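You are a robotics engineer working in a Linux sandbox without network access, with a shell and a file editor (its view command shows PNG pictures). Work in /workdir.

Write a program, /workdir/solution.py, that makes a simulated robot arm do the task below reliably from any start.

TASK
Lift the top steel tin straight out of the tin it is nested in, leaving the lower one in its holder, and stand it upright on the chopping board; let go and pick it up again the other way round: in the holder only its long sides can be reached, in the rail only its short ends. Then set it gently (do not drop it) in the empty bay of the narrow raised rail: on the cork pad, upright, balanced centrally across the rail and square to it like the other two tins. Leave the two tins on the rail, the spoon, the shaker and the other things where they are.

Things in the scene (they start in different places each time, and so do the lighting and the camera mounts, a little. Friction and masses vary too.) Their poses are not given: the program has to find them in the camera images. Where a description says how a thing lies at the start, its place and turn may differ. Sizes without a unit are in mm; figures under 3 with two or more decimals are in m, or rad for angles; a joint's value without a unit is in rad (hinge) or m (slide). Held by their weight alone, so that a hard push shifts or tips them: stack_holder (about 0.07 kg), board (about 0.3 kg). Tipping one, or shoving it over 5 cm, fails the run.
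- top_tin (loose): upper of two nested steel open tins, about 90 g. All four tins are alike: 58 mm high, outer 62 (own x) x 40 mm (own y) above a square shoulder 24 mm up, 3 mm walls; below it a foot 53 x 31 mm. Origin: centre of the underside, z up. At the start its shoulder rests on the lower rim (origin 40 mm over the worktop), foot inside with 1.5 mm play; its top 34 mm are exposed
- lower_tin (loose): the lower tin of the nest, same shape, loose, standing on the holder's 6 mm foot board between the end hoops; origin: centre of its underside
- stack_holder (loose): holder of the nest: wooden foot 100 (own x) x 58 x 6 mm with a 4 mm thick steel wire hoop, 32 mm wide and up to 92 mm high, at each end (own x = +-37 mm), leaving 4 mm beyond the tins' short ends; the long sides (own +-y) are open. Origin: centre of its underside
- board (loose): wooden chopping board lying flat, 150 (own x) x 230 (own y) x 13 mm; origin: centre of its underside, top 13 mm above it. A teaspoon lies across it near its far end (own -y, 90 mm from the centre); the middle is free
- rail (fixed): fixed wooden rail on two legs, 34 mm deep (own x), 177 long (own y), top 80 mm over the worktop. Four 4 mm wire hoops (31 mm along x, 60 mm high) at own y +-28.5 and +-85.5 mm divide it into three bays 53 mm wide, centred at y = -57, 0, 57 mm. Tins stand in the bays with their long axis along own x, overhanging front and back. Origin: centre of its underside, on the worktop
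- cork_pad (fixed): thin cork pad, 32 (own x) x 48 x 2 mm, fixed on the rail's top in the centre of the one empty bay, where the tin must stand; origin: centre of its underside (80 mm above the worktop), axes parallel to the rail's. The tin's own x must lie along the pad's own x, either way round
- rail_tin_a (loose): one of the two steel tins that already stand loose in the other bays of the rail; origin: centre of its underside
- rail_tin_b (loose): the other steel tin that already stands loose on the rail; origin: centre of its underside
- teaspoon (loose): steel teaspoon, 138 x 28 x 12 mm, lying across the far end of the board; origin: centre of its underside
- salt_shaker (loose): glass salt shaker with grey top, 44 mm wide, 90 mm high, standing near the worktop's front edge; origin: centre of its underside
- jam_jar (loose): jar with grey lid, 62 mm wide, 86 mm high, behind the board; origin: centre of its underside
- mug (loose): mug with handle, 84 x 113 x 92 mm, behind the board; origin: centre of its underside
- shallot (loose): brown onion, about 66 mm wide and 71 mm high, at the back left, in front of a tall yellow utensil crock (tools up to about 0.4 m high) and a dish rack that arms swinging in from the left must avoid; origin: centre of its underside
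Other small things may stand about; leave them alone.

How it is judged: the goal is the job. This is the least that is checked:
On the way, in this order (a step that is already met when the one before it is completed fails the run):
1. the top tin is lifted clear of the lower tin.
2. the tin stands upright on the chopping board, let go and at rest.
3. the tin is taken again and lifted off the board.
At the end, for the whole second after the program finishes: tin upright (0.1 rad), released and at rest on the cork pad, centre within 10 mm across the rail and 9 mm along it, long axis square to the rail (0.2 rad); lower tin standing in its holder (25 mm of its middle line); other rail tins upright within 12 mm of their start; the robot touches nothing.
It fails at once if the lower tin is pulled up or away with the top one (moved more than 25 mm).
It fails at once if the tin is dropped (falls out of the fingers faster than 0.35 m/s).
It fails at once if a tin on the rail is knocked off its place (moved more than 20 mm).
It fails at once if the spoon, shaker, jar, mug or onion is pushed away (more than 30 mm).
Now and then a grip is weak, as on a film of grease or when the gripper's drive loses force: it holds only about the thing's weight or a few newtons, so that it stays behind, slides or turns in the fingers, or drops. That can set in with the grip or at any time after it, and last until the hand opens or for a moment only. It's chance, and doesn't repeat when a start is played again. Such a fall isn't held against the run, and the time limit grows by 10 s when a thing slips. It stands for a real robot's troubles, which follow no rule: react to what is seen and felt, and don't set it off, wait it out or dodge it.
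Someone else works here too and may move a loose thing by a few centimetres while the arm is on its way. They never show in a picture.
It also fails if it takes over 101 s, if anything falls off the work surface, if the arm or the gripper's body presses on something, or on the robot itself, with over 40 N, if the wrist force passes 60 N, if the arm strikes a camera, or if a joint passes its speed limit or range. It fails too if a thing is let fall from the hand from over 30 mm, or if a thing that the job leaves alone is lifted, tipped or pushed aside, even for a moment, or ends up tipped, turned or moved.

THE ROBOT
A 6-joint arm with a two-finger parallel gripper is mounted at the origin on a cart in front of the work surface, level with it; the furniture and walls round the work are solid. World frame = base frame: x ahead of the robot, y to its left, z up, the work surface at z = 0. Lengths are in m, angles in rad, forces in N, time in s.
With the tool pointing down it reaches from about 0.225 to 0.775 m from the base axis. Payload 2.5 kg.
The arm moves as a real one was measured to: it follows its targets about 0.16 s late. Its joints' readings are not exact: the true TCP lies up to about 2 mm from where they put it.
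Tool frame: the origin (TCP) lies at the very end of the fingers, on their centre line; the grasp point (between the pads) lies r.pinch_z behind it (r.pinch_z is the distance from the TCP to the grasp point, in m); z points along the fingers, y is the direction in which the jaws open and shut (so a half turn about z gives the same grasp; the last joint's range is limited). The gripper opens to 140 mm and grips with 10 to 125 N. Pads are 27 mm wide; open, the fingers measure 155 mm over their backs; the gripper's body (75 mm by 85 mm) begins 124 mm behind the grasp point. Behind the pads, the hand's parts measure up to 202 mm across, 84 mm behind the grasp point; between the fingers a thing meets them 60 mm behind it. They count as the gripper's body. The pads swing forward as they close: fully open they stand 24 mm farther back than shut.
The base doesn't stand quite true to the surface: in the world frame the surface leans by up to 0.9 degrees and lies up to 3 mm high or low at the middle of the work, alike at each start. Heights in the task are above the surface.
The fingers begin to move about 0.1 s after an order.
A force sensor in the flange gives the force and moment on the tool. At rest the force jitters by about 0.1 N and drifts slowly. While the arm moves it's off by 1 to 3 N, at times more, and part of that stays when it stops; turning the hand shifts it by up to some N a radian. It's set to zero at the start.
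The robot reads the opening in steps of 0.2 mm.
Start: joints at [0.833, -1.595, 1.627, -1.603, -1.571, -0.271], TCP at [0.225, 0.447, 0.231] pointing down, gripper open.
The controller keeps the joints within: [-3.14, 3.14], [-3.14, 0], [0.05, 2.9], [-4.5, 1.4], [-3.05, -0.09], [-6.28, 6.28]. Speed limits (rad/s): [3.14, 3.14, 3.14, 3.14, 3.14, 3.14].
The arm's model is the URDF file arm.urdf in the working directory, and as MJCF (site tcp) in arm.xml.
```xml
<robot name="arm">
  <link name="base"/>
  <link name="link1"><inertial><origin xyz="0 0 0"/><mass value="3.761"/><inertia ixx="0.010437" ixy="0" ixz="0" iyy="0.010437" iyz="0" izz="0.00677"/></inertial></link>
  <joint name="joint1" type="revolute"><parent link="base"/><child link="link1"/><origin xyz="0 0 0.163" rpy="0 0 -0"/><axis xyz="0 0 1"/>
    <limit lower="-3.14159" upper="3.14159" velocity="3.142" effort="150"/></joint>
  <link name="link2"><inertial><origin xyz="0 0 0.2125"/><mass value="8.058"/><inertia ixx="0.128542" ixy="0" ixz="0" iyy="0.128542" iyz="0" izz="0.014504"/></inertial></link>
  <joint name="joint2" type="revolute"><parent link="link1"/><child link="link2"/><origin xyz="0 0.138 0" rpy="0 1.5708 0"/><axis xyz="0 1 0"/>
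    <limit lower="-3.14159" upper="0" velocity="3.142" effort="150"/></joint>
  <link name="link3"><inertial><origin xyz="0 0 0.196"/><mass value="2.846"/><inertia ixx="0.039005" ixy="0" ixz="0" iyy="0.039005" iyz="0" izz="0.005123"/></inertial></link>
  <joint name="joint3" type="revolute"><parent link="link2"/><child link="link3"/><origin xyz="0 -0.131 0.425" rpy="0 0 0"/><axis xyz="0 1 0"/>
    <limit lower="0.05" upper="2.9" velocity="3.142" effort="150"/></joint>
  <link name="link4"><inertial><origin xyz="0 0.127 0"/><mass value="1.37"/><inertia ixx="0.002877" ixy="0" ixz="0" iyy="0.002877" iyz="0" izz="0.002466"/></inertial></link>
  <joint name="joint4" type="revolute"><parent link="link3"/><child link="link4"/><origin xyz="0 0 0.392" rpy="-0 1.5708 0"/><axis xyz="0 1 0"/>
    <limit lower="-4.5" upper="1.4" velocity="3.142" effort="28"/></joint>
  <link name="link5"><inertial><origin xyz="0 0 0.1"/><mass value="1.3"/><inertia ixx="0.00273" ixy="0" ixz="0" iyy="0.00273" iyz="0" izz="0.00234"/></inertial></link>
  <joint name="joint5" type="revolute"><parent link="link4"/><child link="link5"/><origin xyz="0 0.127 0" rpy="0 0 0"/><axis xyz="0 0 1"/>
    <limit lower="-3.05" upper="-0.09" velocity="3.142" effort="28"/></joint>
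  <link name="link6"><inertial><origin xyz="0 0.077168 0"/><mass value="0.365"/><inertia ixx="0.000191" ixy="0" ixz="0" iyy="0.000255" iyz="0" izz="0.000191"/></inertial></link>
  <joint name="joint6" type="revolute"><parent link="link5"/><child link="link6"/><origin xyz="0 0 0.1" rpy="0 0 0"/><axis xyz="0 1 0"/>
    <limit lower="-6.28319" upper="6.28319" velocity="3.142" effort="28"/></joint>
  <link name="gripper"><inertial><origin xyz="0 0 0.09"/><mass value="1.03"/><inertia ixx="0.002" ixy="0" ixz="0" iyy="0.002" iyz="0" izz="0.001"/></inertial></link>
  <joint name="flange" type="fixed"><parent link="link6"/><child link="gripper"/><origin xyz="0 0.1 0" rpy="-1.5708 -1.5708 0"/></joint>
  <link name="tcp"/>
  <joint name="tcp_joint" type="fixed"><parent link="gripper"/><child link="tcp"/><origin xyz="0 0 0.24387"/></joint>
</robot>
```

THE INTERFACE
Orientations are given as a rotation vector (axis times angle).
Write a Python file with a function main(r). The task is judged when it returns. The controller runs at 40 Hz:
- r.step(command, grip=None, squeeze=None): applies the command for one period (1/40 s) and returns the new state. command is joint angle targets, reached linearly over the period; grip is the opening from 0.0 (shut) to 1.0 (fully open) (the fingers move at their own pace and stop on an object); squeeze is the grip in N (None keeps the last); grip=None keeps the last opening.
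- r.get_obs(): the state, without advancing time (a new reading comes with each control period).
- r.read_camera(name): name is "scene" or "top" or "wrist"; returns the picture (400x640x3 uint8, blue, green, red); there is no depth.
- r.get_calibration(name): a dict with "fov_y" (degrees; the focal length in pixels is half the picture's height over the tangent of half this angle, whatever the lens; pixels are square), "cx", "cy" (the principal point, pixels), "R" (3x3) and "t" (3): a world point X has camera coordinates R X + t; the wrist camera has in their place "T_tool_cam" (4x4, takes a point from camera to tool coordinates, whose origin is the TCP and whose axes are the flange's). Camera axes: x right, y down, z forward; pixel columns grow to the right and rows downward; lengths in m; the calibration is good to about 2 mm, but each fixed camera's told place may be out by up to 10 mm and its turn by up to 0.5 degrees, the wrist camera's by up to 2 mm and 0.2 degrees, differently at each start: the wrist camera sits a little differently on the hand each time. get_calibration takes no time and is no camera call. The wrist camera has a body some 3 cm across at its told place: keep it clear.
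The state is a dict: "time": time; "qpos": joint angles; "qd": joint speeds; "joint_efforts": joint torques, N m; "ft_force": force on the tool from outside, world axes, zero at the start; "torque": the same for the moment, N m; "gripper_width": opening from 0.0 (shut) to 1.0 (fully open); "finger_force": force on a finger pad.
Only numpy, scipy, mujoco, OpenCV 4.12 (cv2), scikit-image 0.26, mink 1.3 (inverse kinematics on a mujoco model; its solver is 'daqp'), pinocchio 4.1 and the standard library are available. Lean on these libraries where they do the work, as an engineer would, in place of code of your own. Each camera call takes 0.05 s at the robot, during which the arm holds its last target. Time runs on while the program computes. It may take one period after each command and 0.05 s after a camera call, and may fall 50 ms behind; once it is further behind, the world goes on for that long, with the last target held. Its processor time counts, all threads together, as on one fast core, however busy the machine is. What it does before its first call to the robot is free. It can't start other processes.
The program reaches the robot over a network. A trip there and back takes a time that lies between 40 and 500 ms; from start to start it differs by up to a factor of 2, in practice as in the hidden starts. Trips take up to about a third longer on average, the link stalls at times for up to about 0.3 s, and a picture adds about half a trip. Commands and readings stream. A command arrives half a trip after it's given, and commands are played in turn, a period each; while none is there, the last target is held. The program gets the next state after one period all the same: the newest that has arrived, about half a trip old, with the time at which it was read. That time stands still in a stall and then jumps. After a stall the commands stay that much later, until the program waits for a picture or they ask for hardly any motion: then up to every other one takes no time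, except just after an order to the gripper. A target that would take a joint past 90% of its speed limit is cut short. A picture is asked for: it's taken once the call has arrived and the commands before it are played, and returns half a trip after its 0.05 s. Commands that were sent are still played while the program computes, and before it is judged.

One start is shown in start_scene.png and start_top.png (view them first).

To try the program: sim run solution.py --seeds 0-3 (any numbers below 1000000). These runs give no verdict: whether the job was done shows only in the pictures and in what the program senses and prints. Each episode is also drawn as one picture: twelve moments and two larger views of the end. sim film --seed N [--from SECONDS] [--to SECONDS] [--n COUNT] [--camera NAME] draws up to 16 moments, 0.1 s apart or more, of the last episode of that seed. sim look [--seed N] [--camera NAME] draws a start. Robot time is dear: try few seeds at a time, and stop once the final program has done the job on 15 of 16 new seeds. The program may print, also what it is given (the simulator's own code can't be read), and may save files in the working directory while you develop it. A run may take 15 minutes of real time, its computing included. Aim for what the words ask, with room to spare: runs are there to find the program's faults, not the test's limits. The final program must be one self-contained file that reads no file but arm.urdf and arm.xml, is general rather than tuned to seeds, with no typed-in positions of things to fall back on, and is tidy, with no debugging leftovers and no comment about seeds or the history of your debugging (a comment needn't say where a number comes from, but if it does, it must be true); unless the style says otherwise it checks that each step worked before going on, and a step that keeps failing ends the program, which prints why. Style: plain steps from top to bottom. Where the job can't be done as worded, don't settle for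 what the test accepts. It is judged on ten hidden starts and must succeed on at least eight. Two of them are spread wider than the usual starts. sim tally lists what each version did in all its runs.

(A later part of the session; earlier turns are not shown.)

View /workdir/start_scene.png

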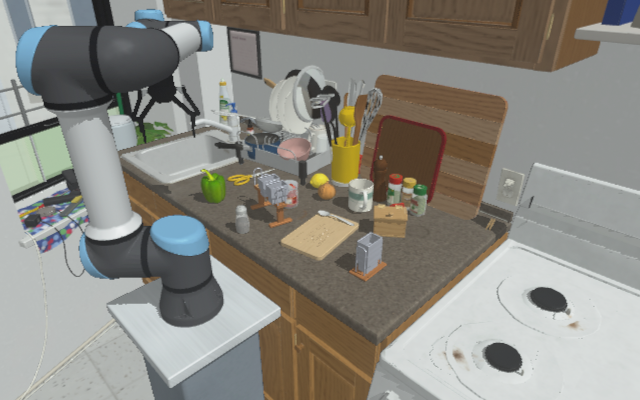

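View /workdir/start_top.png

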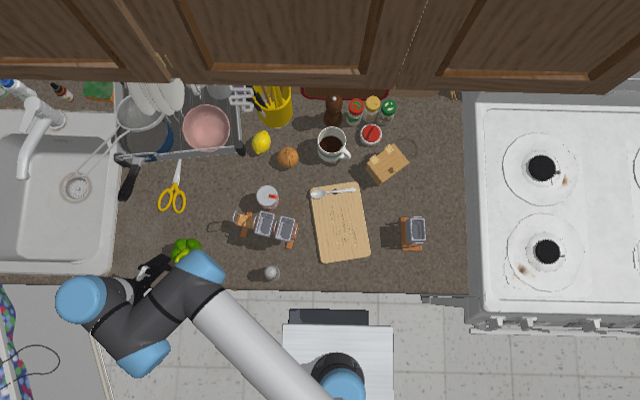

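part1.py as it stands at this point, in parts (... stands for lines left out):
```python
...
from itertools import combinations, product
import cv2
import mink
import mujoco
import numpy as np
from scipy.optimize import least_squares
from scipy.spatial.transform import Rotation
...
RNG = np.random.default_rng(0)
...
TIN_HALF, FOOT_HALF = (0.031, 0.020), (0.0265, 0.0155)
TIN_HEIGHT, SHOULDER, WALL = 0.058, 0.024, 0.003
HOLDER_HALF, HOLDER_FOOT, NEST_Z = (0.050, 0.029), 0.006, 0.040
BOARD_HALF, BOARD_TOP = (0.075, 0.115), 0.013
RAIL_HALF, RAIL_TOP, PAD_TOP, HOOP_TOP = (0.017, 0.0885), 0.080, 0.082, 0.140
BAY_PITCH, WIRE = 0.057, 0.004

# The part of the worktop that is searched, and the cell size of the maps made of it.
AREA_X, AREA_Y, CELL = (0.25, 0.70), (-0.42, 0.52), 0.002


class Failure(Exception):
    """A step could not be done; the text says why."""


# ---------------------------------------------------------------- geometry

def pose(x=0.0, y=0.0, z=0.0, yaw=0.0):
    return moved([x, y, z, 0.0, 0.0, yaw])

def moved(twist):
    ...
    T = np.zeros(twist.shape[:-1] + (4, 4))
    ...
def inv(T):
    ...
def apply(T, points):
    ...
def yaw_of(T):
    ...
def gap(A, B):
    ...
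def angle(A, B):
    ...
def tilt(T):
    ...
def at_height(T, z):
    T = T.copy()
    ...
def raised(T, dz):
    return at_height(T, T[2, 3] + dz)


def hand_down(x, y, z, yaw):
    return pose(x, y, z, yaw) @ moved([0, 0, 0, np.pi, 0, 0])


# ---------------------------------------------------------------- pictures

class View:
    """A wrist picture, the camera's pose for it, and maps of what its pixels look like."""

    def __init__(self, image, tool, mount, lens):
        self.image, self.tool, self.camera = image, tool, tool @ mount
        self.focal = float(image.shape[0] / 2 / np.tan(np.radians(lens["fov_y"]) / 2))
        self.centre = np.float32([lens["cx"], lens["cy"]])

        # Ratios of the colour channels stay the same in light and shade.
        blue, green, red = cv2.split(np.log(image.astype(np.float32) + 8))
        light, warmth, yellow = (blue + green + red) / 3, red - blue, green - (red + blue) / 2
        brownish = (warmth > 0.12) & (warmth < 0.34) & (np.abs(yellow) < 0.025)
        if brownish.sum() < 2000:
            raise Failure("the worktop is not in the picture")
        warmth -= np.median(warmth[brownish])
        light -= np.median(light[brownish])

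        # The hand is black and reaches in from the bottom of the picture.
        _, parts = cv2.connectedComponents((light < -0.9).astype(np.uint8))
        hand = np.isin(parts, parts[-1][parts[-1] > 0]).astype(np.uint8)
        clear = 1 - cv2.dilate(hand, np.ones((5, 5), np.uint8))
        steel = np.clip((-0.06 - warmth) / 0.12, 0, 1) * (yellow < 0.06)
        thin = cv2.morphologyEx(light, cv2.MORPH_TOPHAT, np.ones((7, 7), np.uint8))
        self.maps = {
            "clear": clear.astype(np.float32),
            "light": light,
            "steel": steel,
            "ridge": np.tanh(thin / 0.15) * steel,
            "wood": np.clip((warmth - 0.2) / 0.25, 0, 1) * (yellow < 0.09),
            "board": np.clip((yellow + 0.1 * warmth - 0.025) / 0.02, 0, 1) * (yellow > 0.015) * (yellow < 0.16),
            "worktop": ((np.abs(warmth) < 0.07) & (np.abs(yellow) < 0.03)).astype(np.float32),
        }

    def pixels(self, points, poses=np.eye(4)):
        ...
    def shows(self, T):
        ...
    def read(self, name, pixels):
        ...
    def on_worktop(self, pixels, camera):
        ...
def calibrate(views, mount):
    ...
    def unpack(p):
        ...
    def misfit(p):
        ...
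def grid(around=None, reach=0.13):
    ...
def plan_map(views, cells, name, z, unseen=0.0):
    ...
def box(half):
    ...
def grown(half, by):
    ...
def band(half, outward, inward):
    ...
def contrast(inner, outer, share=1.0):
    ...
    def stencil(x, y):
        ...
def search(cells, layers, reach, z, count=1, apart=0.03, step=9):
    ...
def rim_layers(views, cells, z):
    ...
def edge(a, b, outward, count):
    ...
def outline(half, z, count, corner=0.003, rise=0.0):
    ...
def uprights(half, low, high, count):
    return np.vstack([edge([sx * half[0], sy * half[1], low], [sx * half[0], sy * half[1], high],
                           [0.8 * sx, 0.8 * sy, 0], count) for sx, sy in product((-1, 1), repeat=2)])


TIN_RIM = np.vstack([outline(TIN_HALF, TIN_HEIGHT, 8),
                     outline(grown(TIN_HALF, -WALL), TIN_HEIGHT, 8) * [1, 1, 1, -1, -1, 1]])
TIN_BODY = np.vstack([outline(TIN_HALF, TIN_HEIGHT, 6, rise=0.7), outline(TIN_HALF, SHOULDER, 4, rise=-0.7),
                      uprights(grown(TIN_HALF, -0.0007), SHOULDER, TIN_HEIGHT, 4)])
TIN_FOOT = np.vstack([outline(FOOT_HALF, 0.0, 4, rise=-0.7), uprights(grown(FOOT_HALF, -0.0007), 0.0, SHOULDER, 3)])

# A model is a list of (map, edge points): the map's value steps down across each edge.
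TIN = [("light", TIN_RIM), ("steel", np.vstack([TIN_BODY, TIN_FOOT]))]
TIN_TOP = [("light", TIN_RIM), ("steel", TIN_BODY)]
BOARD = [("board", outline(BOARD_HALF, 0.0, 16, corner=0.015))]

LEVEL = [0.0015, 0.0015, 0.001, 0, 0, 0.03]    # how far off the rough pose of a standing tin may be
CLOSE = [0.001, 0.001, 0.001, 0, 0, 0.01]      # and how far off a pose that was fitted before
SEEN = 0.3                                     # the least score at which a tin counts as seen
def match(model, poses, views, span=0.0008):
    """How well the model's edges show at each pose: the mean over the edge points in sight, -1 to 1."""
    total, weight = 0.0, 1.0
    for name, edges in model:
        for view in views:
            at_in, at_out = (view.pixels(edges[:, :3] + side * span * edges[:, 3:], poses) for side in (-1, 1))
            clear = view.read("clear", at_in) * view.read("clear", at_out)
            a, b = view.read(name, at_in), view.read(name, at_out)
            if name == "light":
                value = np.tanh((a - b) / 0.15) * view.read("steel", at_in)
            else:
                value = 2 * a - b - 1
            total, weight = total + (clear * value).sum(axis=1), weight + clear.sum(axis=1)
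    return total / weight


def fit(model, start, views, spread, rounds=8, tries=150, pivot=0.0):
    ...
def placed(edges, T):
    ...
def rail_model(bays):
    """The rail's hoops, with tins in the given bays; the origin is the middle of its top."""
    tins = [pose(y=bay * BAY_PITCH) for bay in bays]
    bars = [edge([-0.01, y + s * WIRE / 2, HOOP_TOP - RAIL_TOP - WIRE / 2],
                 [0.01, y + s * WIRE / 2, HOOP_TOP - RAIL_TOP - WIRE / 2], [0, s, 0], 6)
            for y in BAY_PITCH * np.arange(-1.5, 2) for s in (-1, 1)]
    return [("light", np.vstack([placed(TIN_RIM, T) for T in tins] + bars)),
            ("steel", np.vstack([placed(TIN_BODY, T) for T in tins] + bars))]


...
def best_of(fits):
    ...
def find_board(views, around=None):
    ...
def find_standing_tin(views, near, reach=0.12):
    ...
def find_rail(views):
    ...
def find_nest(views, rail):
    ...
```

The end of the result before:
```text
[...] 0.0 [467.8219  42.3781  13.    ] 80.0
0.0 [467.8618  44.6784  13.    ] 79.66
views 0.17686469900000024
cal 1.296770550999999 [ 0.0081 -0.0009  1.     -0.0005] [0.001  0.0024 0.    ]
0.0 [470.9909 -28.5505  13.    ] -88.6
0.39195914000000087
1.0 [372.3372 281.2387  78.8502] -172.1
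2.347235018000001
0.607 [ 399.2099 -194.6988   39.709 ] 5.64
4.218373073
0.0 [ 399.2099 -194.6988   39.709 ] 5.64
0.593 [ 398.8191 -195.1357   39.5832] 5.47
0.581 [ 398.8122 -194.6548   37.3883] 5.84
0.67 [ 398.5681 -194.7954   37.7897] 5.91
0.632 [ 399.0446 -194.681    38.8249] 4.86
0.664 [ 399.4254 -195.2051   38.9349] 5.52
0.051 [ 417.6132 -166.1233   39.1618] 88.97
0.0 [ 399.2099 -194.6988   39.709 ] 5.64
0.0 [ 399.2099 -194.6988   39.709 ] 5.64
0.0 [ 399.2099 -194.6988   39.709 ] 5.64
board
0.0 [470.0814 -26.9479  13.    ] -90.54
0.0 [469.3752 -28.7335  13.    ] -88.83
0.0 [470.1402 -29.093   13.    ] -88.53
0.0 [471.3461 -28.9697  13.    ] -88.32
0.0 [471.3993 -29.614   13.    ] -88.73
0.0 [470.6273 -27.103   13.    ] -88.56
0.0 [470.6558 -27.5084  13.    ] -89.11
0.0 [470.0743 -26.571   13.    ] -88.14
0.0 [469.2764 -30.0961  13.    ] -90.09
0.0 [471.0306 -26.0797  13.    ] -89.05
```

```bash
cd /workdir; python - <<'E'
s=open('part1.py').read()
s=s.replace('''    total, weight = 0.0, 1.0
    for name, edges in model:''','''    total, weight = 0.0, 0.0
    for name, edges in model:''').replace('''weight + clear.sum(axis=1)
    return total / weight''','''weight + clear.sum(axis=1)
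    return total / np.maximum(weight, 0.5 * sum(len(edges) for _, edges in model))''')
s=s.replace("def __init__(self, image, tool, mount, lens):","def __init__(self, image, tool, mount, lens, opening):")
s=s.replace('''        # The hand is black and reaches in from the bottom of the picture.
''','''        # The hand is black and reaches in from the bottom of the picture; glare can hide that at the fingers.
''').replace('''        clear = 1 - cv2''','''        for side in (-1, 1):
            finger = [(x, side * (opening / 2 + y), z - set_back(opening)) for x in (-PAD_HALF, PAD_HALF)
                      for y, z in ((0, 0), (0.007, 0), (0, -0.065), (0.014, -0.065))]
            cv2.fillConvexPoly(hand, cv2.convexHull(np.int32(np.round(self.pixels(finger, tool)[0]))), 1)
        clear = 1 - cv2''')
s=s.replace('''# The part of the worktop''','''# The robot.
PERIOD = 1 / 40
FULL_OPENING, PAD_HALF = 0.140, 0.0135
SQUEEZE = 20.0

# The part of the worktop''')
s=s.replace('''    """A step could not be done; the text says why."""
''','''    """The job cannot go on; the text says why."""


class Mishap(Exception):
    """A step went wrong in a way that another try may mend."""


class Bump(Mishap):
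    """The hand, or the tin in it, met something on its way down."""
''')
s=s.replace('''# ---------------------------------------------------------------- pictures
''','''def set_back(opening):
    """How far behind the TCP the finger tips stand at an opening."""
    return 0.024 * (opening / FULL_OPENING) ** 2


# ---------------------------------------------------------------- pictures
''')
open('part1.py','w').write(s)
E
cat > part2.py <<'E'


def find_held_tin(view, expected):
    """The tin between the fingers, which may have slid down or turned about the jaws' axis."""
    score, tin = fit(TIN_TOP, expected, [view], CLOSE)
    grip = inv(expected) @ view.tool
    shifts = [(x, 0, z, 0, turn, 0) for x in np.arange(-0.012, 0.013, 0.003) for z in np.arange(-0.006, 0.04, 0.003)
              for turn in np.arange(-0.6, 0.61, 0.1)]
    guesses = view.tool @ moved(shifts) @ inv(grip)
    spread = np.r_[0.0015, 0.0015, 0.002, 0.05 * np.abs(grip[:3, 1]) + 0.005]
    other = best_of(fit(TIN_TOP, T, [view], spread, pivot=TIN_HEIGHT)
                    for T in guesses[np.argsort(match(TIN_TOP, guesses, [view], 0.0015))[-3:]])
    return other if other[0] > score + 0.05 else (score, tin)


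# ---------------------------------------------------------------- the arm

class Arm:
    """Straight-line moves of the hand, the gripper and the wrist camera."""

    def __init__(self, r):
        self.r, self.state = r, r.get_obs()
        self.lens = r.get_calibration("wrist")
        self.mount = np.array(self.lens["T_tool_cam"])
        self.base = np.eye(4)
        self.kinematics = mink.Configuration(mujoco.MjModel.from_xml_path("arm.xml"))
        self.task = mink.FrameTask("tcp", "site", position_cost=1.0, orientation_cost=0.3)
        self.joints = np.array(self.state["qpos"])
        self.holding = None         # the width of what is in the fingers

    def forward(self, joints):
        self.kinematics.update(joints)
        return self.base @ self.kinematics.get_transform_frame_to_world("tcp", "site").as_matrix()

    def inverse(self, T, joints, rounds=2):
        self.kinematics.update(joints)
        self.task.set_target(mink.SE3.from_matrix(inv(self.base) @ T))
        for _ in range(rounds):
            self.kinematics.integrate_inplace(mink.solve_ik(self.kinematics, [self.task], 1.0, "daqp", 1e-9), 1.0)
        return self.kinematics.q.copy()

    @property
    def target(self):
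        return self.forward(self.joints)

    @property
    def actual(self):
        return self.forward(self.state["qpos"])

    @property
    def opening(self):
        return self.state["gripper_width"] * FULL_OPENING

    @property
    def push(self):
        """The upward force on the hand."""
        return self.state["ft_force"][2]

    def step(self, T=None, **gripper):
        if T is not None:
            joints = self.inverse(T, self.joints)
            if np.linalg.norm(self.forward(joints)[:3, 3] - T[:3, 3]) > 0.002:
                raise Failure("a place is out of the arm's reach")
            self.joints = joints
        self.state = self.r.step(self.joints, **gripper)
        if self.holding and self.opening < self.holding - 0.008:
            self.holding = None
            raise Mishap("the tin slipped out of the fingers")

    def move(self, goal, speed=0.25, turn_rate=1.2, guarded=False):
        """Move in a straight line at a mean speed. A guarded move backs off if it meets something."""
        start, rest = self.target, self.push
        shift = goal[:3, 3] - start[:3, 3]
        turn = Rotation.from_matrix(start[:3, :3].T @ goal[:3, :3]).as_rotvec()
        length, sweep = np.linalg.norm(shift), np.linalg.norm(turn)
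        seconds = max(length / speed, sweep / turn_rate, 2.0 * np.sqrt(length), 0.7 * np.sqrt(sweep), 0.1)
        for s in np.linspace(0, 1, int(seconds / PERIOD) + 2)[1:]:
            share = s ** 3 * (10 - 15 * s + 6 * s * s)
            T = start @ moved(np.r_[0, 0, 0, share * turn])
            T[:3, 3] += share * shift
            self.step(T)
            if guarded and self.push - rest > 8.0:
                break
        if guarded and self.settle(lambda: self.push - rest > 8.0):
            self.move(start)
            raise Bump("something was in the way")

    def settle(self, stop=lambda: False):
        """Wait until the readings show the arm at its target; returns True if `stop` came first."""
        for _ in range(80):
            if stop():
                return True
            if np.abs(self.state["qpos"] - self.joints).max() < 0.0005:
                break
            self.step()
        return False

    def travel(self, goal, height, speed=0.25, turn_rate=1.2):
        """Go to a pose, crossing the worktop with the TCP no lower than `height`."""
        if self.target[2, 3] < height - 0.002:
            self.move(at_height(self.target, height), speed)
        self.move(at_height(goal, max(height, goal[2, 3])), speed, turn_rate)
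        if goal[2, 3] < height - 0.002:
            self.move(goal, speed)

    def set_opening(self, opening):
        self.holding = None
        self.step(grip=opening / FULL_OPENING, squeeze=SQUEEZE)

    def release(self, opening):
        self.set_opening(opening)
        for _ in range(120):
            if abs(self.opening - opening) < 0.003:
                return
            self.step()
        raise Failure("the gripper does not open")

    def grip(self, width):
        """Close on something that should be `width` wide."""
        before, steady = self.opening, 0
        self.set_opening(0.0)
        for _ in range(120):
            time, opening = self.state["time"], self.opening
            self.step()
            if self.state["time"] > time:
                steady = steady + 1 if abs(self.opening - opening) < 0.0003 and opening < before - 0.002 else 0
            if steady >= 6:
                break
        if abs(self.opening - width) > 0.004:
            raise Mishap(f"the fingers stopped at {self.opening * 1000:.0f} mm instead of {width * 1000:.0f} mm")
        self.holding = width

    def look(self):
        for _ in range(10):
            self.step()
        for _ in range(3):
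            image = self.r.read_camera("wrist")
            self.state = self.r.get_obs()
            if np.abs(self.state["qd"]).max() < 0.03:
                break
        return View(image, self.actual, self.mount, self.lens, self.opening)


# ---------------------------------------------------------------- the steps

# Where the hand looks from at the start: (x, y, z, yaw). Together the views cover the work area.
LOOK_ROUND = [(0.44, 0.28, 0.24, np.pi / 2), (0.44, 0.05, 0.24, np.pi / 2), (0.44, -0.20, 0.24, np.pi / 2),
              (0.40, -0.16, 0.24, 0.0), (0.40, 0.20, 0.24, 0.0)]

# A grasp: the hand's pose in the tin's frame, and the width between the pads.
BY_SIDES = (hand_down(0, 0, SHOULDER + 0.007, 0.0), 2 * TIN_HALF[1])
BY_ENDS = (hand_down(0, 0, 0.018, np.pi / 2), 2 * TIN_HALF[0])
FINGER_ROOM = 0.024             # opening beyond the tin's width
CLEAR_OF_THINGS, CLEAR_OF_RAIL = 0.112, HOOP_TOP + 0.015
TRIES = 4


class Scene:
    """What the first look round shows."""

    def __init__(self, arm):
        self.views = []
        for place in LOOK_ROUND:
            arm.move(hand_down(*place), speed=0.3)
            self.views.append(arm.look())
        arm.base, arm.mount = calibrate(self.views, arm.mount)
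        for view in self.views:
            view.tool = arm.base @ view.tool
            view.camera = view.tool @ arm.mount
        self.board = find_board(self.views)
        self.rail, self.filled, self.empty = find_rail(self.views)
        self.nest = find_nest(self.views, self.rail)

    @property
    def pad(self):
        return self.rail @ pose(y=self.empty * BAY_PITCH, z=PAD_TOP - RAIL_TOP)

    def clear_height(self, a, b):
        """How high the lowest part of hand or tin must be on the way between two poses."""
        way = np.linspace(a[:3, 3], b[:3, 3], 30)
        near = np.abs(apply(inv(self.rail), way)[:, :2]) < grown(RAIL_HALF, 0.06)
        return CLEAR_OF_RAIL if near.all(axis=1).any() else CLEAR_OF_THINGS


def facing(tin, grip):
    """Of the tin's two alike poses, the one that keeps the camera to the left of the hand or beyond it."""
    return min((tin, tin @ pose(yaw=np.pi)), key=lambda T: angle(T @ grip, hand_down(0, 0, 0, np.pi / 4)))


def pick(arm, scene, tin, grasp):
    """Take hold of a standing tin; returns the hand's pose in the tin's frame."""
    grip, width = grasp
    arm.set_opening(width + FINGER_ROOM)

    def over(tin, room):
        return facing(tin, grip) @ at_height(grip, TIN_HEIGHT + room)

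    # The tin may be moved meanwhile: go down only once a second, closer look agrees with the first.
    room = 0.045
    arm.travel(over(tin, room), scene.clear_height(arm.target, tin))
    for _ in range(2 * TRIES):
        score, seen = find_standing_tin([arm.look()], tin)
        if score < SEEN:
            raise Mishap("the tin is not where it was")
        agreed, tin = gap(seen, tin) < 0.003 and angle(facing(tin, grip), facing(seen, grip)) < 0.06, seen
        if agreed and room < 0.045:
            break
        room = 0.012
        arm.move(over(tin, room))
    else:
        raise Failure("the tin does not keep still")
    arm.move(over(tin, room))
    arm.move(facing(tin, grip) @ grip, speed=0.05, guarded=True)
    arm.grip(width)
    return grip


def check_hold(arm, grip):
    """See how the tin sits in the fingers; returns the view and the hand's pose in the tin's frame."""
    view = arm.look()
    score, tin = find_held_tin(view, view.tool @ inv(grip))
    arm.step()
    if score < SEEN / 2:
        raise Failure("the fingers hold something, but the tin cannot be made out in them")
    return view, inv(tin) @ view.tool


def carry(arm, scene, grip, place):
    """Lift the tin straight up and bring it over a place."""
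    height = scene.clear_height(arm.target, place)
    arm.move(at_height(arm.target @ inv(grip), height) @ grip, speed=0.08)
    view, grip = check_hold(arm, grip)
    arm.travel(at_height(place, height) @ grip, height + grip[2, 3], speed=0.15, turn_rate=0.8)
    return grip


def set_down(arm, grip, place):
    """Lower the tin onto a place until it is felt to touch, let go, and draw the hand up."""
    arm.move(raised(place, 0.008) @ grip, speed=0.08, guarded=True)
    view, grip = check_hold(arm, grip)
    arm.move(raised(place, 0.003) @ grip)
    arm.settle()
    rest = arm.push
    for z in np.arange(0.003, -0.005, -0.004 * PERIOD):
        arm.step(raised(place, z) @ grip)
        if arm.push - rest > 2.5:
            arm.move(at_height(arm.target, arm.actual[2, 3]))
            break
    else:
        view, grip = check_hold(arm, grip)
        if (view.tool @ inv(grip))[2, 3] > place[2, 3] + 0.003:
            raise Failure("there is nothing under the tin to stand it on")
    arm.release(arm.holding + FINGER_ROOM)
    arm.move(at_height(arm.target, place[2, 3] + TIN_HEIGHT + 0.04))


def do_job(arm):
    scene = Scene(arm)

    grip = pick(arm, scene, scene.nest, BY_SIDES)
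    place = facing(pose(*scene.board[:3, 3], yaw_of(scene.pad)), grip)
    grip = carry(arm, scene, grip, place)
    view, grip = check_hold(arm, grip)
    scene.board = find_board([view], scene.board)
    place[:3, 3] = scene.board[:3, 3]
    arm.move(at_height(place @ grip, arm.target[2, 3]), speed=0.15)
    set_down(arm, grip, place)

    grip = pick(arm, scene, place, BY_ENDS)
    grip = carry(arm, scene, grip, facing(scene.pad, grip))
    view, grip = check_hold(arm, grip)
    scene.rail = fit(rail_model(scene.filled), scene.rail, [view], CLOSE)[1]
    place = facing(scene.pad, grip)
    arm.move(at_height(place @ grip, arm.target[2, 3]), speed=0.15)
    set_down(arm, grip, place)
    score, tin = find_standing_tin([arm.look()], place)
    print(score, (inv(place) @ tin)[:3, 3], yaw_of(inv(place) @ tin))


def main(r):
    try:
        do_job(Arm(r))
    except (Failure, Mishap) as why:
        print(f"Stopped: {why}.")
E
cat > devtail.py <<'E'


# ======== development recorder
import pickle, time as _t, traceback
_main = main
def main(r):
    np.set_printoptions(precision=1, suppress=True)
    L = dict(views=[], log=[], ev=[]); G = globals()
    def now(): return r.get_obs()['time']
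    def fmt(x):
        if isinstance(x, np.ndarray) and x.shape == (4, 4):
            return f"<{x[:3,3]*1000} yaw {np.degrees(yaw_of(x)):.1f} tilt {np.degrees(min(tilt(x),np.pi-tilt(x))):.1f}>"
        if isinstance(x, tuple): return ' '.join(fmt(y) for y in x)
        if isinstance(x, (float, np.floating)): return f"{x:.2f}"
        return '' if isinstance(x, View) or x is None else str(x)[:30]
    depth = [0]
    def wrap(name):
        f = G[name]
        def g(*a, **k):
            quiet = depth[0] > 0; finder = name.startswith('find'); depth[0] += finder; c = _t.process_time()
            try: out = f(*a, **k)
            finally: depth[0] -= finder
            if not quiet and name != 'find_held_tin': print(f"{now():5.1f} {name} {fmt(out)}" + (f" cpu {_t.process_time()-c:.1f}" if finder else ''))
            if name == 'find_held_tin': print(f"      held {out[0]:.2f} change {fmt(inv(a[1]) @ out[1])} F {r.get_obs()['finger_force']:.1f}")
            L['ev'].append((now(), name, len(L['views']), [x for x in a if isinstance(x, np.ndarray)], out if name != 'check_hold' else None))
            return out
        G[name] = g
    for n in list(G):
        if n.startswith('find_') or n in ('pick', 'set_down', 'stand_up'): wrap(n)
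    look, step = Arm.look, Arm.step
    def look2(s):
        v = look(s); L['views'].append(dict(t=now(), image=v.image, tool=inv(s.base) @ v.tool, opening=s.opening)); L.update(lens=s.lens, base=s.base, mount=s.mount); return v
    def step2(s, *a, **k):
        try: step(s, *a, **k)
        finally: L['log'].append((s.joints, s.state))
    Arm.look, Arm.step = look2, step2
    try: _main(r)
    except Exception: print(traceback.format_exc())
    name = f"d/r{_t.strftime('%H%M%S')}_{int(abs(r.get_calibration('top')['t'][0])*1e5)}.pkl"
    print('end', round(now(), 1), name); pickle.dump(L, open(name, 'wb'))
E
cat > mk.sh <<'E'
cat part1.py part2.py > solution.py; cat solution.py devtail.py > dev.py
E
sh mk.sh; sim run dev.py --seeds 1
```

```text
seed 1: stopped at 39.15 s: the force at the wrist passed 60 N (39.15 s, 3.17 s of it while the program computed)
  peaks (forces smoothed over 0.04 s; joint_speed as a share of its limit): {'wrist_N': 60.02, 'joint_speed': 0.68}
  printed:
      9.1 find_board <[470.5 -28.   13. ] yaw -89.2 tilt 0.0> cpu 0.2
     10.0 find_rail <[373.  281.2  80.4] yaw -171.8 tilt 0.0> -1 0 1 cpu 1.4
     10.8 find_nest <[ 399.4 -195.    39.6] yaw 6.0 tilt 0.0> cpu 1.0
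     13.4 find_standing_tin 0.52 <[ 400.1 -194.9   39.7] yaw 5.4 tilt 0.0> cpu 0.2
     14.6 find_standing_tin 0.54 <[ 400.  -194.8   38.5] yaw 5.3 tilt 0.0> cpu 0.2
     16.5 pick <[ 0.  0. 31.] yaw 0.0 tilt 0.0>
          held 0.59 change <[-2.6  0.3  0.8] yaw 0.5 tilt 2.3> F 19.8
          held 0.49 change <[-0.4  0.3 -0.5] yaw -1.0 tilt 0.0> F 19.8
     20.2 find_board <[470.2 -27.7  13. ] yaw -88.8 tilt 0.0> cpu 0.2
          held 0.45 change <[-16.7  -0.3 -10.2] yaw 0.5 tilt 13.2> F 19.8
          held 0.54 change <[-14.2   0.2   0.4] yaw 0.4 tilt 14.8> F 19.8
     27.3 set_down 
     29.4 find_standing_tin 0.32 <[482.  -27.9  12.3] yaw 8.3 tilt 0.0> cpu 0.2
     30.4 find_standing_tin 0.35 <[482.5 -27.5  13.1] yaw 9.5 tilt 0.0> cpu 0.1
     32.6 pick <[ 0.  0. 18.] yaw 90.0 tilt 0.0>
          held 0.54 change <[ -0.2 -25.   -7.6] yaw -0.1 tilt 21.3> F 21.2
          held 0.59 change <[ 0.2 -8.  -0. ] yaw 0.4 tilt 8.0> F 21.2
seed 1 drawn, picture: /workdir/pics/film_7_1.png
1 run
```

```bash
cd /workdir; cat > lib.py <<'E'
from solution import *
import solution as S
import pickle,glob,sys,time
np.set_printoptions(precision=2,suppress=True,linewidth=160)
def load(f):
    L=pickle.load(open(f,'rb'))
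    L['V']=[View(v['image'],L['base']@v['tool'],L['mount'],L['lens'],v['opening']) for v in L['views']];return L
def fmt(x): return f"<{x[:3,3]*1000} yaw {np.degrees(yaw_of(x)):.1f} tilt {np.degrees(tilt(x)):.1f}>"
def crop(v,T,items,k=4,h=60):
    im=cv2.resize(v.image,None,fx=k,fy=k,interpolation=cv2.INTER_CUBIC)
    for model,P,col in items:
        for n,e in model:
            px=v.pixels(e[:,:3],P);c=v.read('clear',px)[0]
            for p,cc in zip(px[0],c): cv2.circle(im,(int((p[0]+.5)*k),int((p[1]+.5)*k)),1+(k>3),col if cc>.5 else (255,0,0),-1)
    p=(v.pixels([[0,0,.04]],T)[0,0]*k).astype(int);p=np.clip(p,0,[640*k,400*k]);H=h*k
    return cv2.copyMakeBorder(im,H,H,H,H,0)[p[1]:p[1]+2*H,p[0]:p[0]+2*H]
def sheet(ims,n=4):
    ims=ims+[ims[0]*0]*(-len(ims)%n);cv2.imwrite('m.png',np.vstack([np.hstack(ims[i:i+n]) for i in range(0,len(ims),n)]))
def last(i=-1): return sorted(glob.glob('d/r*.pkl'))[i]
E
cat > t4.py <<'E'
from lib import *
L=load(last());ims=[];grip=None
for t,n,k,a,out in L['ev']:
    if n=='pick': grip=out
    if n=='find_held_tin':
        v=L['V'][k-1];T=v.tool@inv(grip);s,T2=fit(TIN_TOP,T,[v],CLOSE);print(s,fmt(inv(T)@T2),out[0])
        ims.append(crop(v,T,[(TIN_TOP[:1],T,(0,255,0)),(TIN_TOP[:1],out[1],(0,0,255))],5,62))
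sheet(ims,3)
E
python t4.py
```

View /workdir/m.png

```text
Traceback (most recent call last):
  File "/workdir/t4.py", line 2, in <module>
    L=load(last());ims=[];grip=None
           ~~~~^^
  File "/workdir/lib.py", line 19, in last
    def last(i=-1): return sorted(glob.glob('d/r*.pkl'))[i]
                           ~~~~~~~~~~~~~~~~~~~~~~~~~~~~~^^^
IndexError: list index out of range
```

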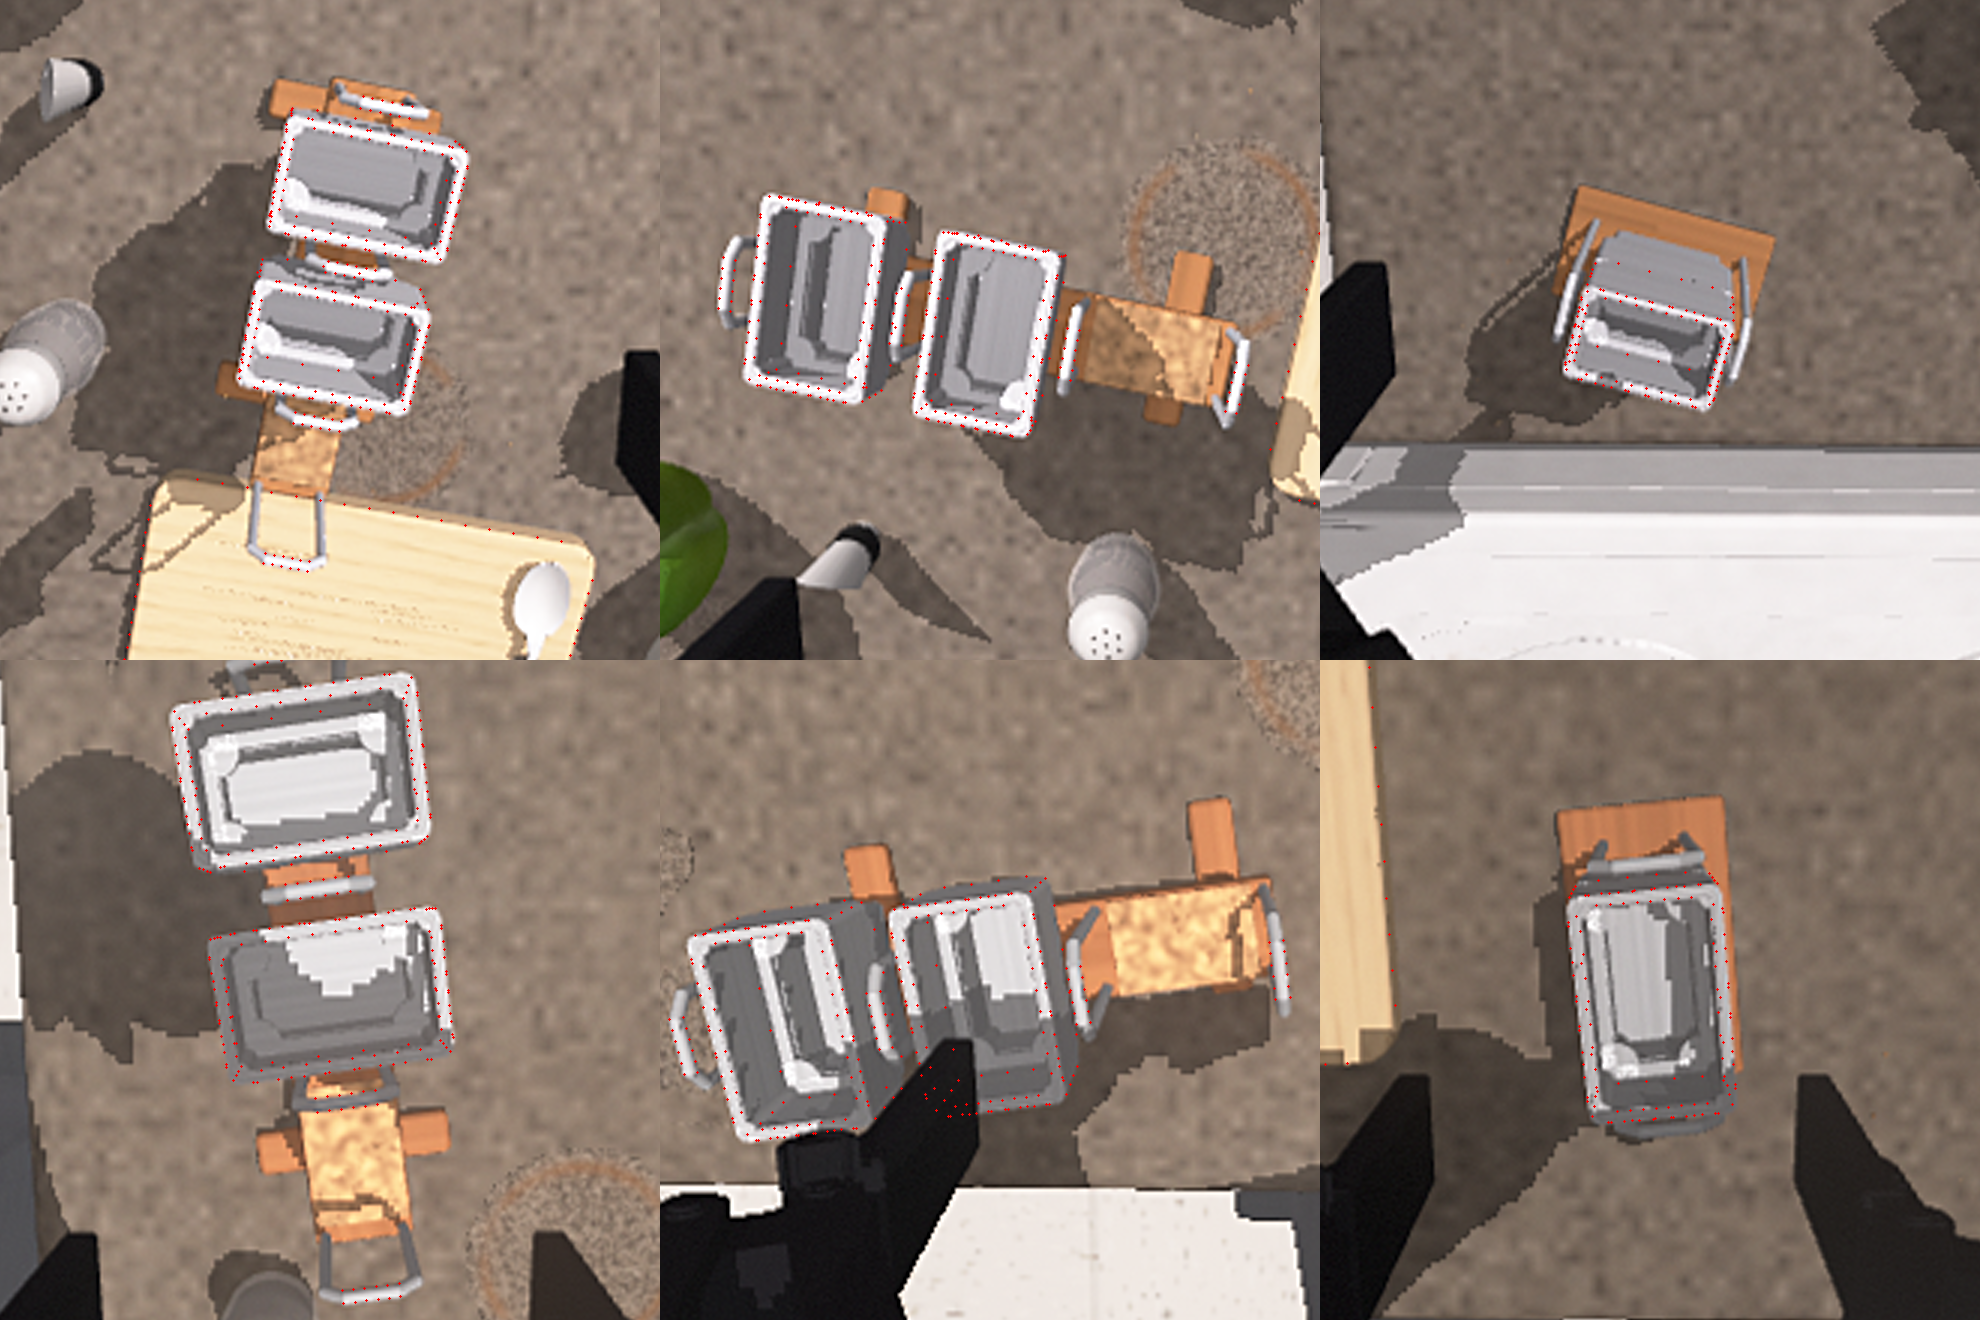

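```bash
cd /workdir; sim film --seed 1 --from 17 --to 39 --n 12 --camera wrist
```

```text
picture: /workdir/pics/part_0_1.png
```

View /workdir/pics/part_0_1.png

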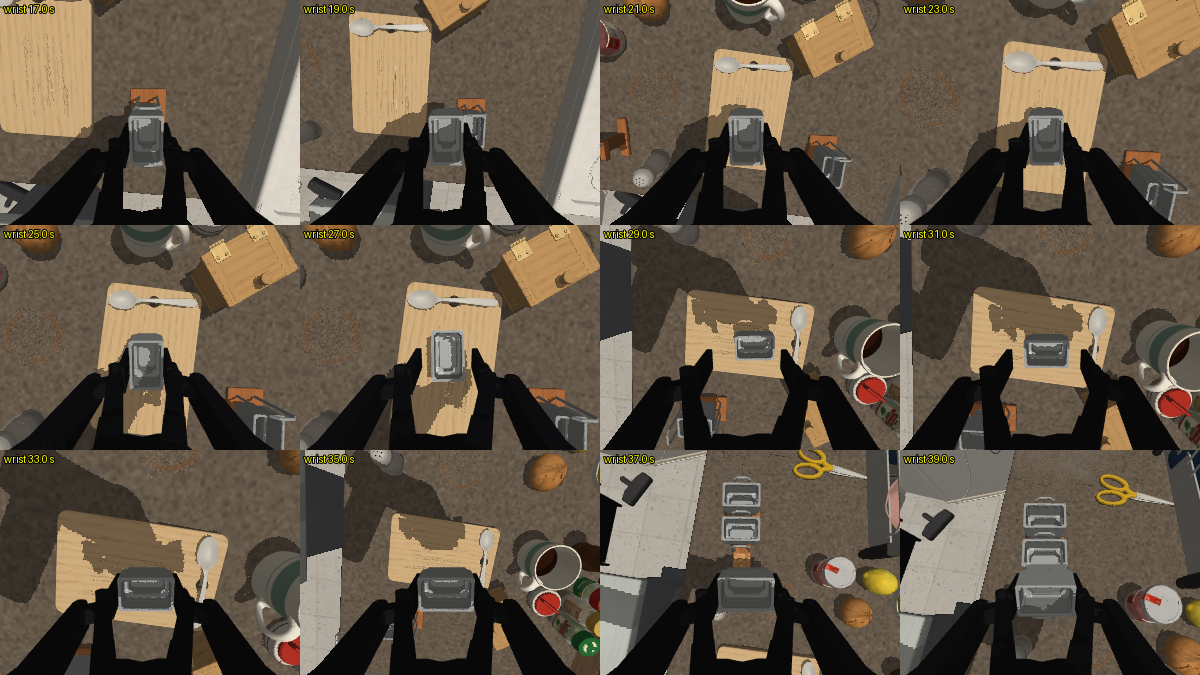

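```bash
cd /workdir; python - <<'E'
s=open('part1.py').read()
a=s.index('# A model is a list'); b=s.index('def fit(')
s=s[:a]+'''TIN_BLOCKS = np.array([[(-x, -y, low), (x, y, high)] for (x, y), low, high in
                       ((TIN_HALF, SHOULDER, TIN_HEIGHT), (FOOT_HALF, 0.0, SHOULDER))], np.float32)

# A model is a list of (map, edge points, blocks). The map's value steps down across each edge,
# except where the thing's own blocks lie behind or before it.
TIN_SHAPE = [("steel", np.vstack([TIN_BODY, TIN_FOOT]), TIN_BLOCKS)]
TIN = [("light", TIN_RIM, [])] + TIN_SHAPE
BOARD = [("board", outline(BOARD_HALF, 0.0, 16, corner=0.015), [])]

LEVEL = [0.0015, 0.0015, 0.001, 0, 0, 0.03]    # how far off the rough pose of a standing tin may be
CLOSE = [0.001, 0.001, 0.001, 0, 0, 0.01]      # and how far off a pose that was fitted before
SEEN = 0.35                                    # the least score at which a tin counts as seen


def covered(block, eyes, points):
    """Whether the lines from each eye through each point pass through a block."""
    enter, leave = -np.inf, np.inf
    for axis in range(3):
        eye = np.float32(eyes[:, axis, None])
        a, b = ((side - eye) / (np.float32(points[:, axis]) - eye + 1e-9) for side in block[:, axis])
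        enter, leave = np.maximum(enter, np.minimum(a, b)), np.minimum(leave, np.maximum(a, b))
    return enter < leave


def match(model, poses, views, span=0.0008):
    """How well the model's edges show at each pose: the mean over the edge points in sight, at best 1."""
    scores = []
    for name, edges, blocks in model:
        inside, outside = (edges[:, :3] + side * span * edges[:, 3:] for side in (-1, 1))
        total, weight = 0.0, 0.0
        for view in views:
            at_in, at_out = view.pixels(inside, poses), view.pixels(outside, poses)
            seen = view.read("clear", at_in) * view.read("clear", at_out)
            for block in blocks:
                seen *= ~covered(block, (inv(poses) @ view.camera)[:, :3, 3], outside)
            a, b = view.read(name, at_in), view.read(name, at_out)
            value = np.tanh((a - b) / 0.1) * view.read("steel", at_in) if name == "light" else 2 * a - b - 1
            total, weight = total + (seen * value).sum(axis=1), weight + seen.sum(axis=1)
        scores.append(total / np.maximum(weight, len(edges) * (0.12 if len(blocks) else 0.5)))
    return np.average(scores, axis=0, weights=[2 if name == "light" else 1 for name, _, _ in model])


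'''+s[b:]
s=s.replace('''    return [("light", np.vstack([placed(TIN_RIM, T) for T in tins] + bars)),
            ("steel", np.vstack([placed(TIN_BODY, T) for T in tins] + bars))]''','''    return [("light", np.vstack([placed(TIN_RIM, T) for T in tins] + bars), []), ("steel", np.vstack(bars), [])]''')
s=s.replace("TIN_TOP","TIN").replace("SQUEEZE = 20.0","SQUEEZE = 15.0")
s=s.replace("outline(TIN_HALF, TIN_HEIGHT, 6, rise=0.7), outline(TIN_HALF, SHOULDER, 4, rise=-0.7)","outline(TIN_HALF, TIN_HEIGHT, 6, rise=0.7), outline(TIN_HALF, SHOULDER, 6, rise=-0.7)")
open('part1.py','w').write(s)
s=open('part2.py').read().replace("TIN_TOP","TIN")
s=s.replace("    return other if other[0] > score + 0.05 else (score, tin)","    print('        ',round(score,2),round(other[0],2),np.degrees(angle(other[1],tin)).round(1))\n    return other if other[0] > score + 0.2 else (score, tin)")
s=s.replace('''    scene.rail = fit(rail_model(scene.filled), scene.rail, [view], CLOSE)[1]
''','').replace("speed=0.08, guarded=True","speed=0.05, guarded=True")
open('part2.py','w').write(s)
s=open('devtail.py').read()
s=s.replace('''    try: _main(r)
    except Exception: print(traceback.format_exc())
    name = f"d/r{_t.strftime('%H%M%S')}_{int(abs(r.get_calibration('top')['t'][0])*1e5)}.pkl"
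    print('end', round(now(), 1), name); pickle.dump(L, open(name, 'wb'))
''','''    name = f"d/r{_t.strftime('%H%M%S')}_{int(abs(r.get_calibration('top')['t'][0])*1e5)}.pkl"; print(name)
    try: _main(r)
    except Exception: print(traceback.format_exc()[-600:])
    finally: pickle.dump(L, open(name, 'wb'))
''').replace("L.update(lens=s.lens, base=s.base, mount=s.mount); return v","L.update(lens=s.lens, base=s.base, mount=s.mount); len(L['views']) > 7 and pickle.dump(L, open(name, 'wb')); return v")
open('devtail.py','w').write(s)
E
sed -i 's/for n,e in model/for n,e,_ in model/' lib.py; sed -i 's/TIN_TOP/TIN/g' t4.py; sh mk.sh; sim run dev.py --seeds 1; python t4.py
```

View /workdir/m.png

```text
seed 1: ran (46.31 s, 4.63 s of it while the program computed)
  peaks (forces smoothed over 0.04 s; joint_speed as a share of its limit): {'wrist_N': 19.9, 'joint_speed': 0.68}
  printed:
    d/r072509_9441.pkl
      9.5 find_board <[470.5 -28.   13. ] yaw -89.2 tilt 0.0> cpu 0.4
     10.5 find_rail <[373.4 281.2  80.3] yaw -171.5 tilt 0.0> -1 0 1 cpu 1.6
     11.8 find_nest <[ 399.5 -195.2   39.2] yaw 5.7 tilt 0.0> cpu 1.4
     14.4 find_standing_tin 0.64 <[ 400.2 -195.    38.7] yaw 5.6 tilt 0.0> cpu 0.2
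     15.5 find_standing_tin 0.66 <[ 399.9 -194.8   37.2] yaw 5.9 tilt 0.0> cpu 0.2
     17.5 pick <[ 0.  0. 31.] yaw 0.0 tilt 0.0>
             0.7 0.74 5.8
          held 0.70 change <[-0.  -0.2  2.9] yaw 0.0 tilt 0.0> F 14.9
             0.64 0.76 17.1
          held 0.64 change <[-0.7  0.2 -1.5] yaw -1.0 tilt 0.0> F 14.9
     21.2 find_board <[470.2 -27.7  13. ] yaw -88.8 tilt 0.0> cpu 0.2
             0.57 0.64 22.2
          held 0.57 change <[-0.5 -0.1 -2.1] yaw 0.4 tilt 0.0> F 14.9
     27.7 set_down 
     29.8 find_standing_tin 0.59 <[470.4 -27.9  12. ] yaw 9.8 tilt 0.0> cpu 0.2
     31.0 find_standing_tin 0.55 <[470.7 -27.8  12.8] yaw 9.0 tilt 0.0> cpu 0.2
     33.2 pick <[ 0.  0. 18.] yaw 90.0 tilt 0.0>
             0.65 0.75 22.8
          held 0.65 change <[-0.9 -0.5 -1.6] yaw 0.0 tilt 0.0> F 15.9
             0.72 0.78 1.9
          held 0.72 change <[-0.7  0.4  1.5] yaw 0.8 tilt 0.0> F 15.9
             0.58 0.67 2.4
          held 0.58 change <[ 0.5  0.5 -0.7] yaw -1.9 tilt 0.0> F 15.9
     44.1 set_down 
     44.9 find_standing_tin 0.80 <[372.  281.6  82.4] yaw 7.8 tilt 0.0> cpu 0.2
    0.7999095320701599 [-0.   0.1  0. ] -0.0126965752221638
seed 1 drawn, picture: /workdir/pics/film_8_1.png
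1 run
0.7095044453938802 <[-0.39  0.11  2.65] yaw -0.6 tilt 0.0> 0.700603167215983
0.6453155676523844 <[-0.79 -0.09  1.23] yaw -1.3 tilt 0.0> 0.6437097489833832
0.5706944838166237 <[-1.26 -0.07 -0.82] yaw -0.6 tilt 0.0> 0.5709868421157202
0.6444208820660909 <[-0.88 -0.51 -1.52] yaw 0.1 tilt 0.0> 0.6450458963712057
0.7232743302981058 <[-1.6   0.09  0.41] yaw 0.7 tilt 0.0> 0.718355139096578
0.587327649195989 <[-1.14  0.75 -0.08] yaw -1.2 tilt 0.0> 0.5830551981925964
```

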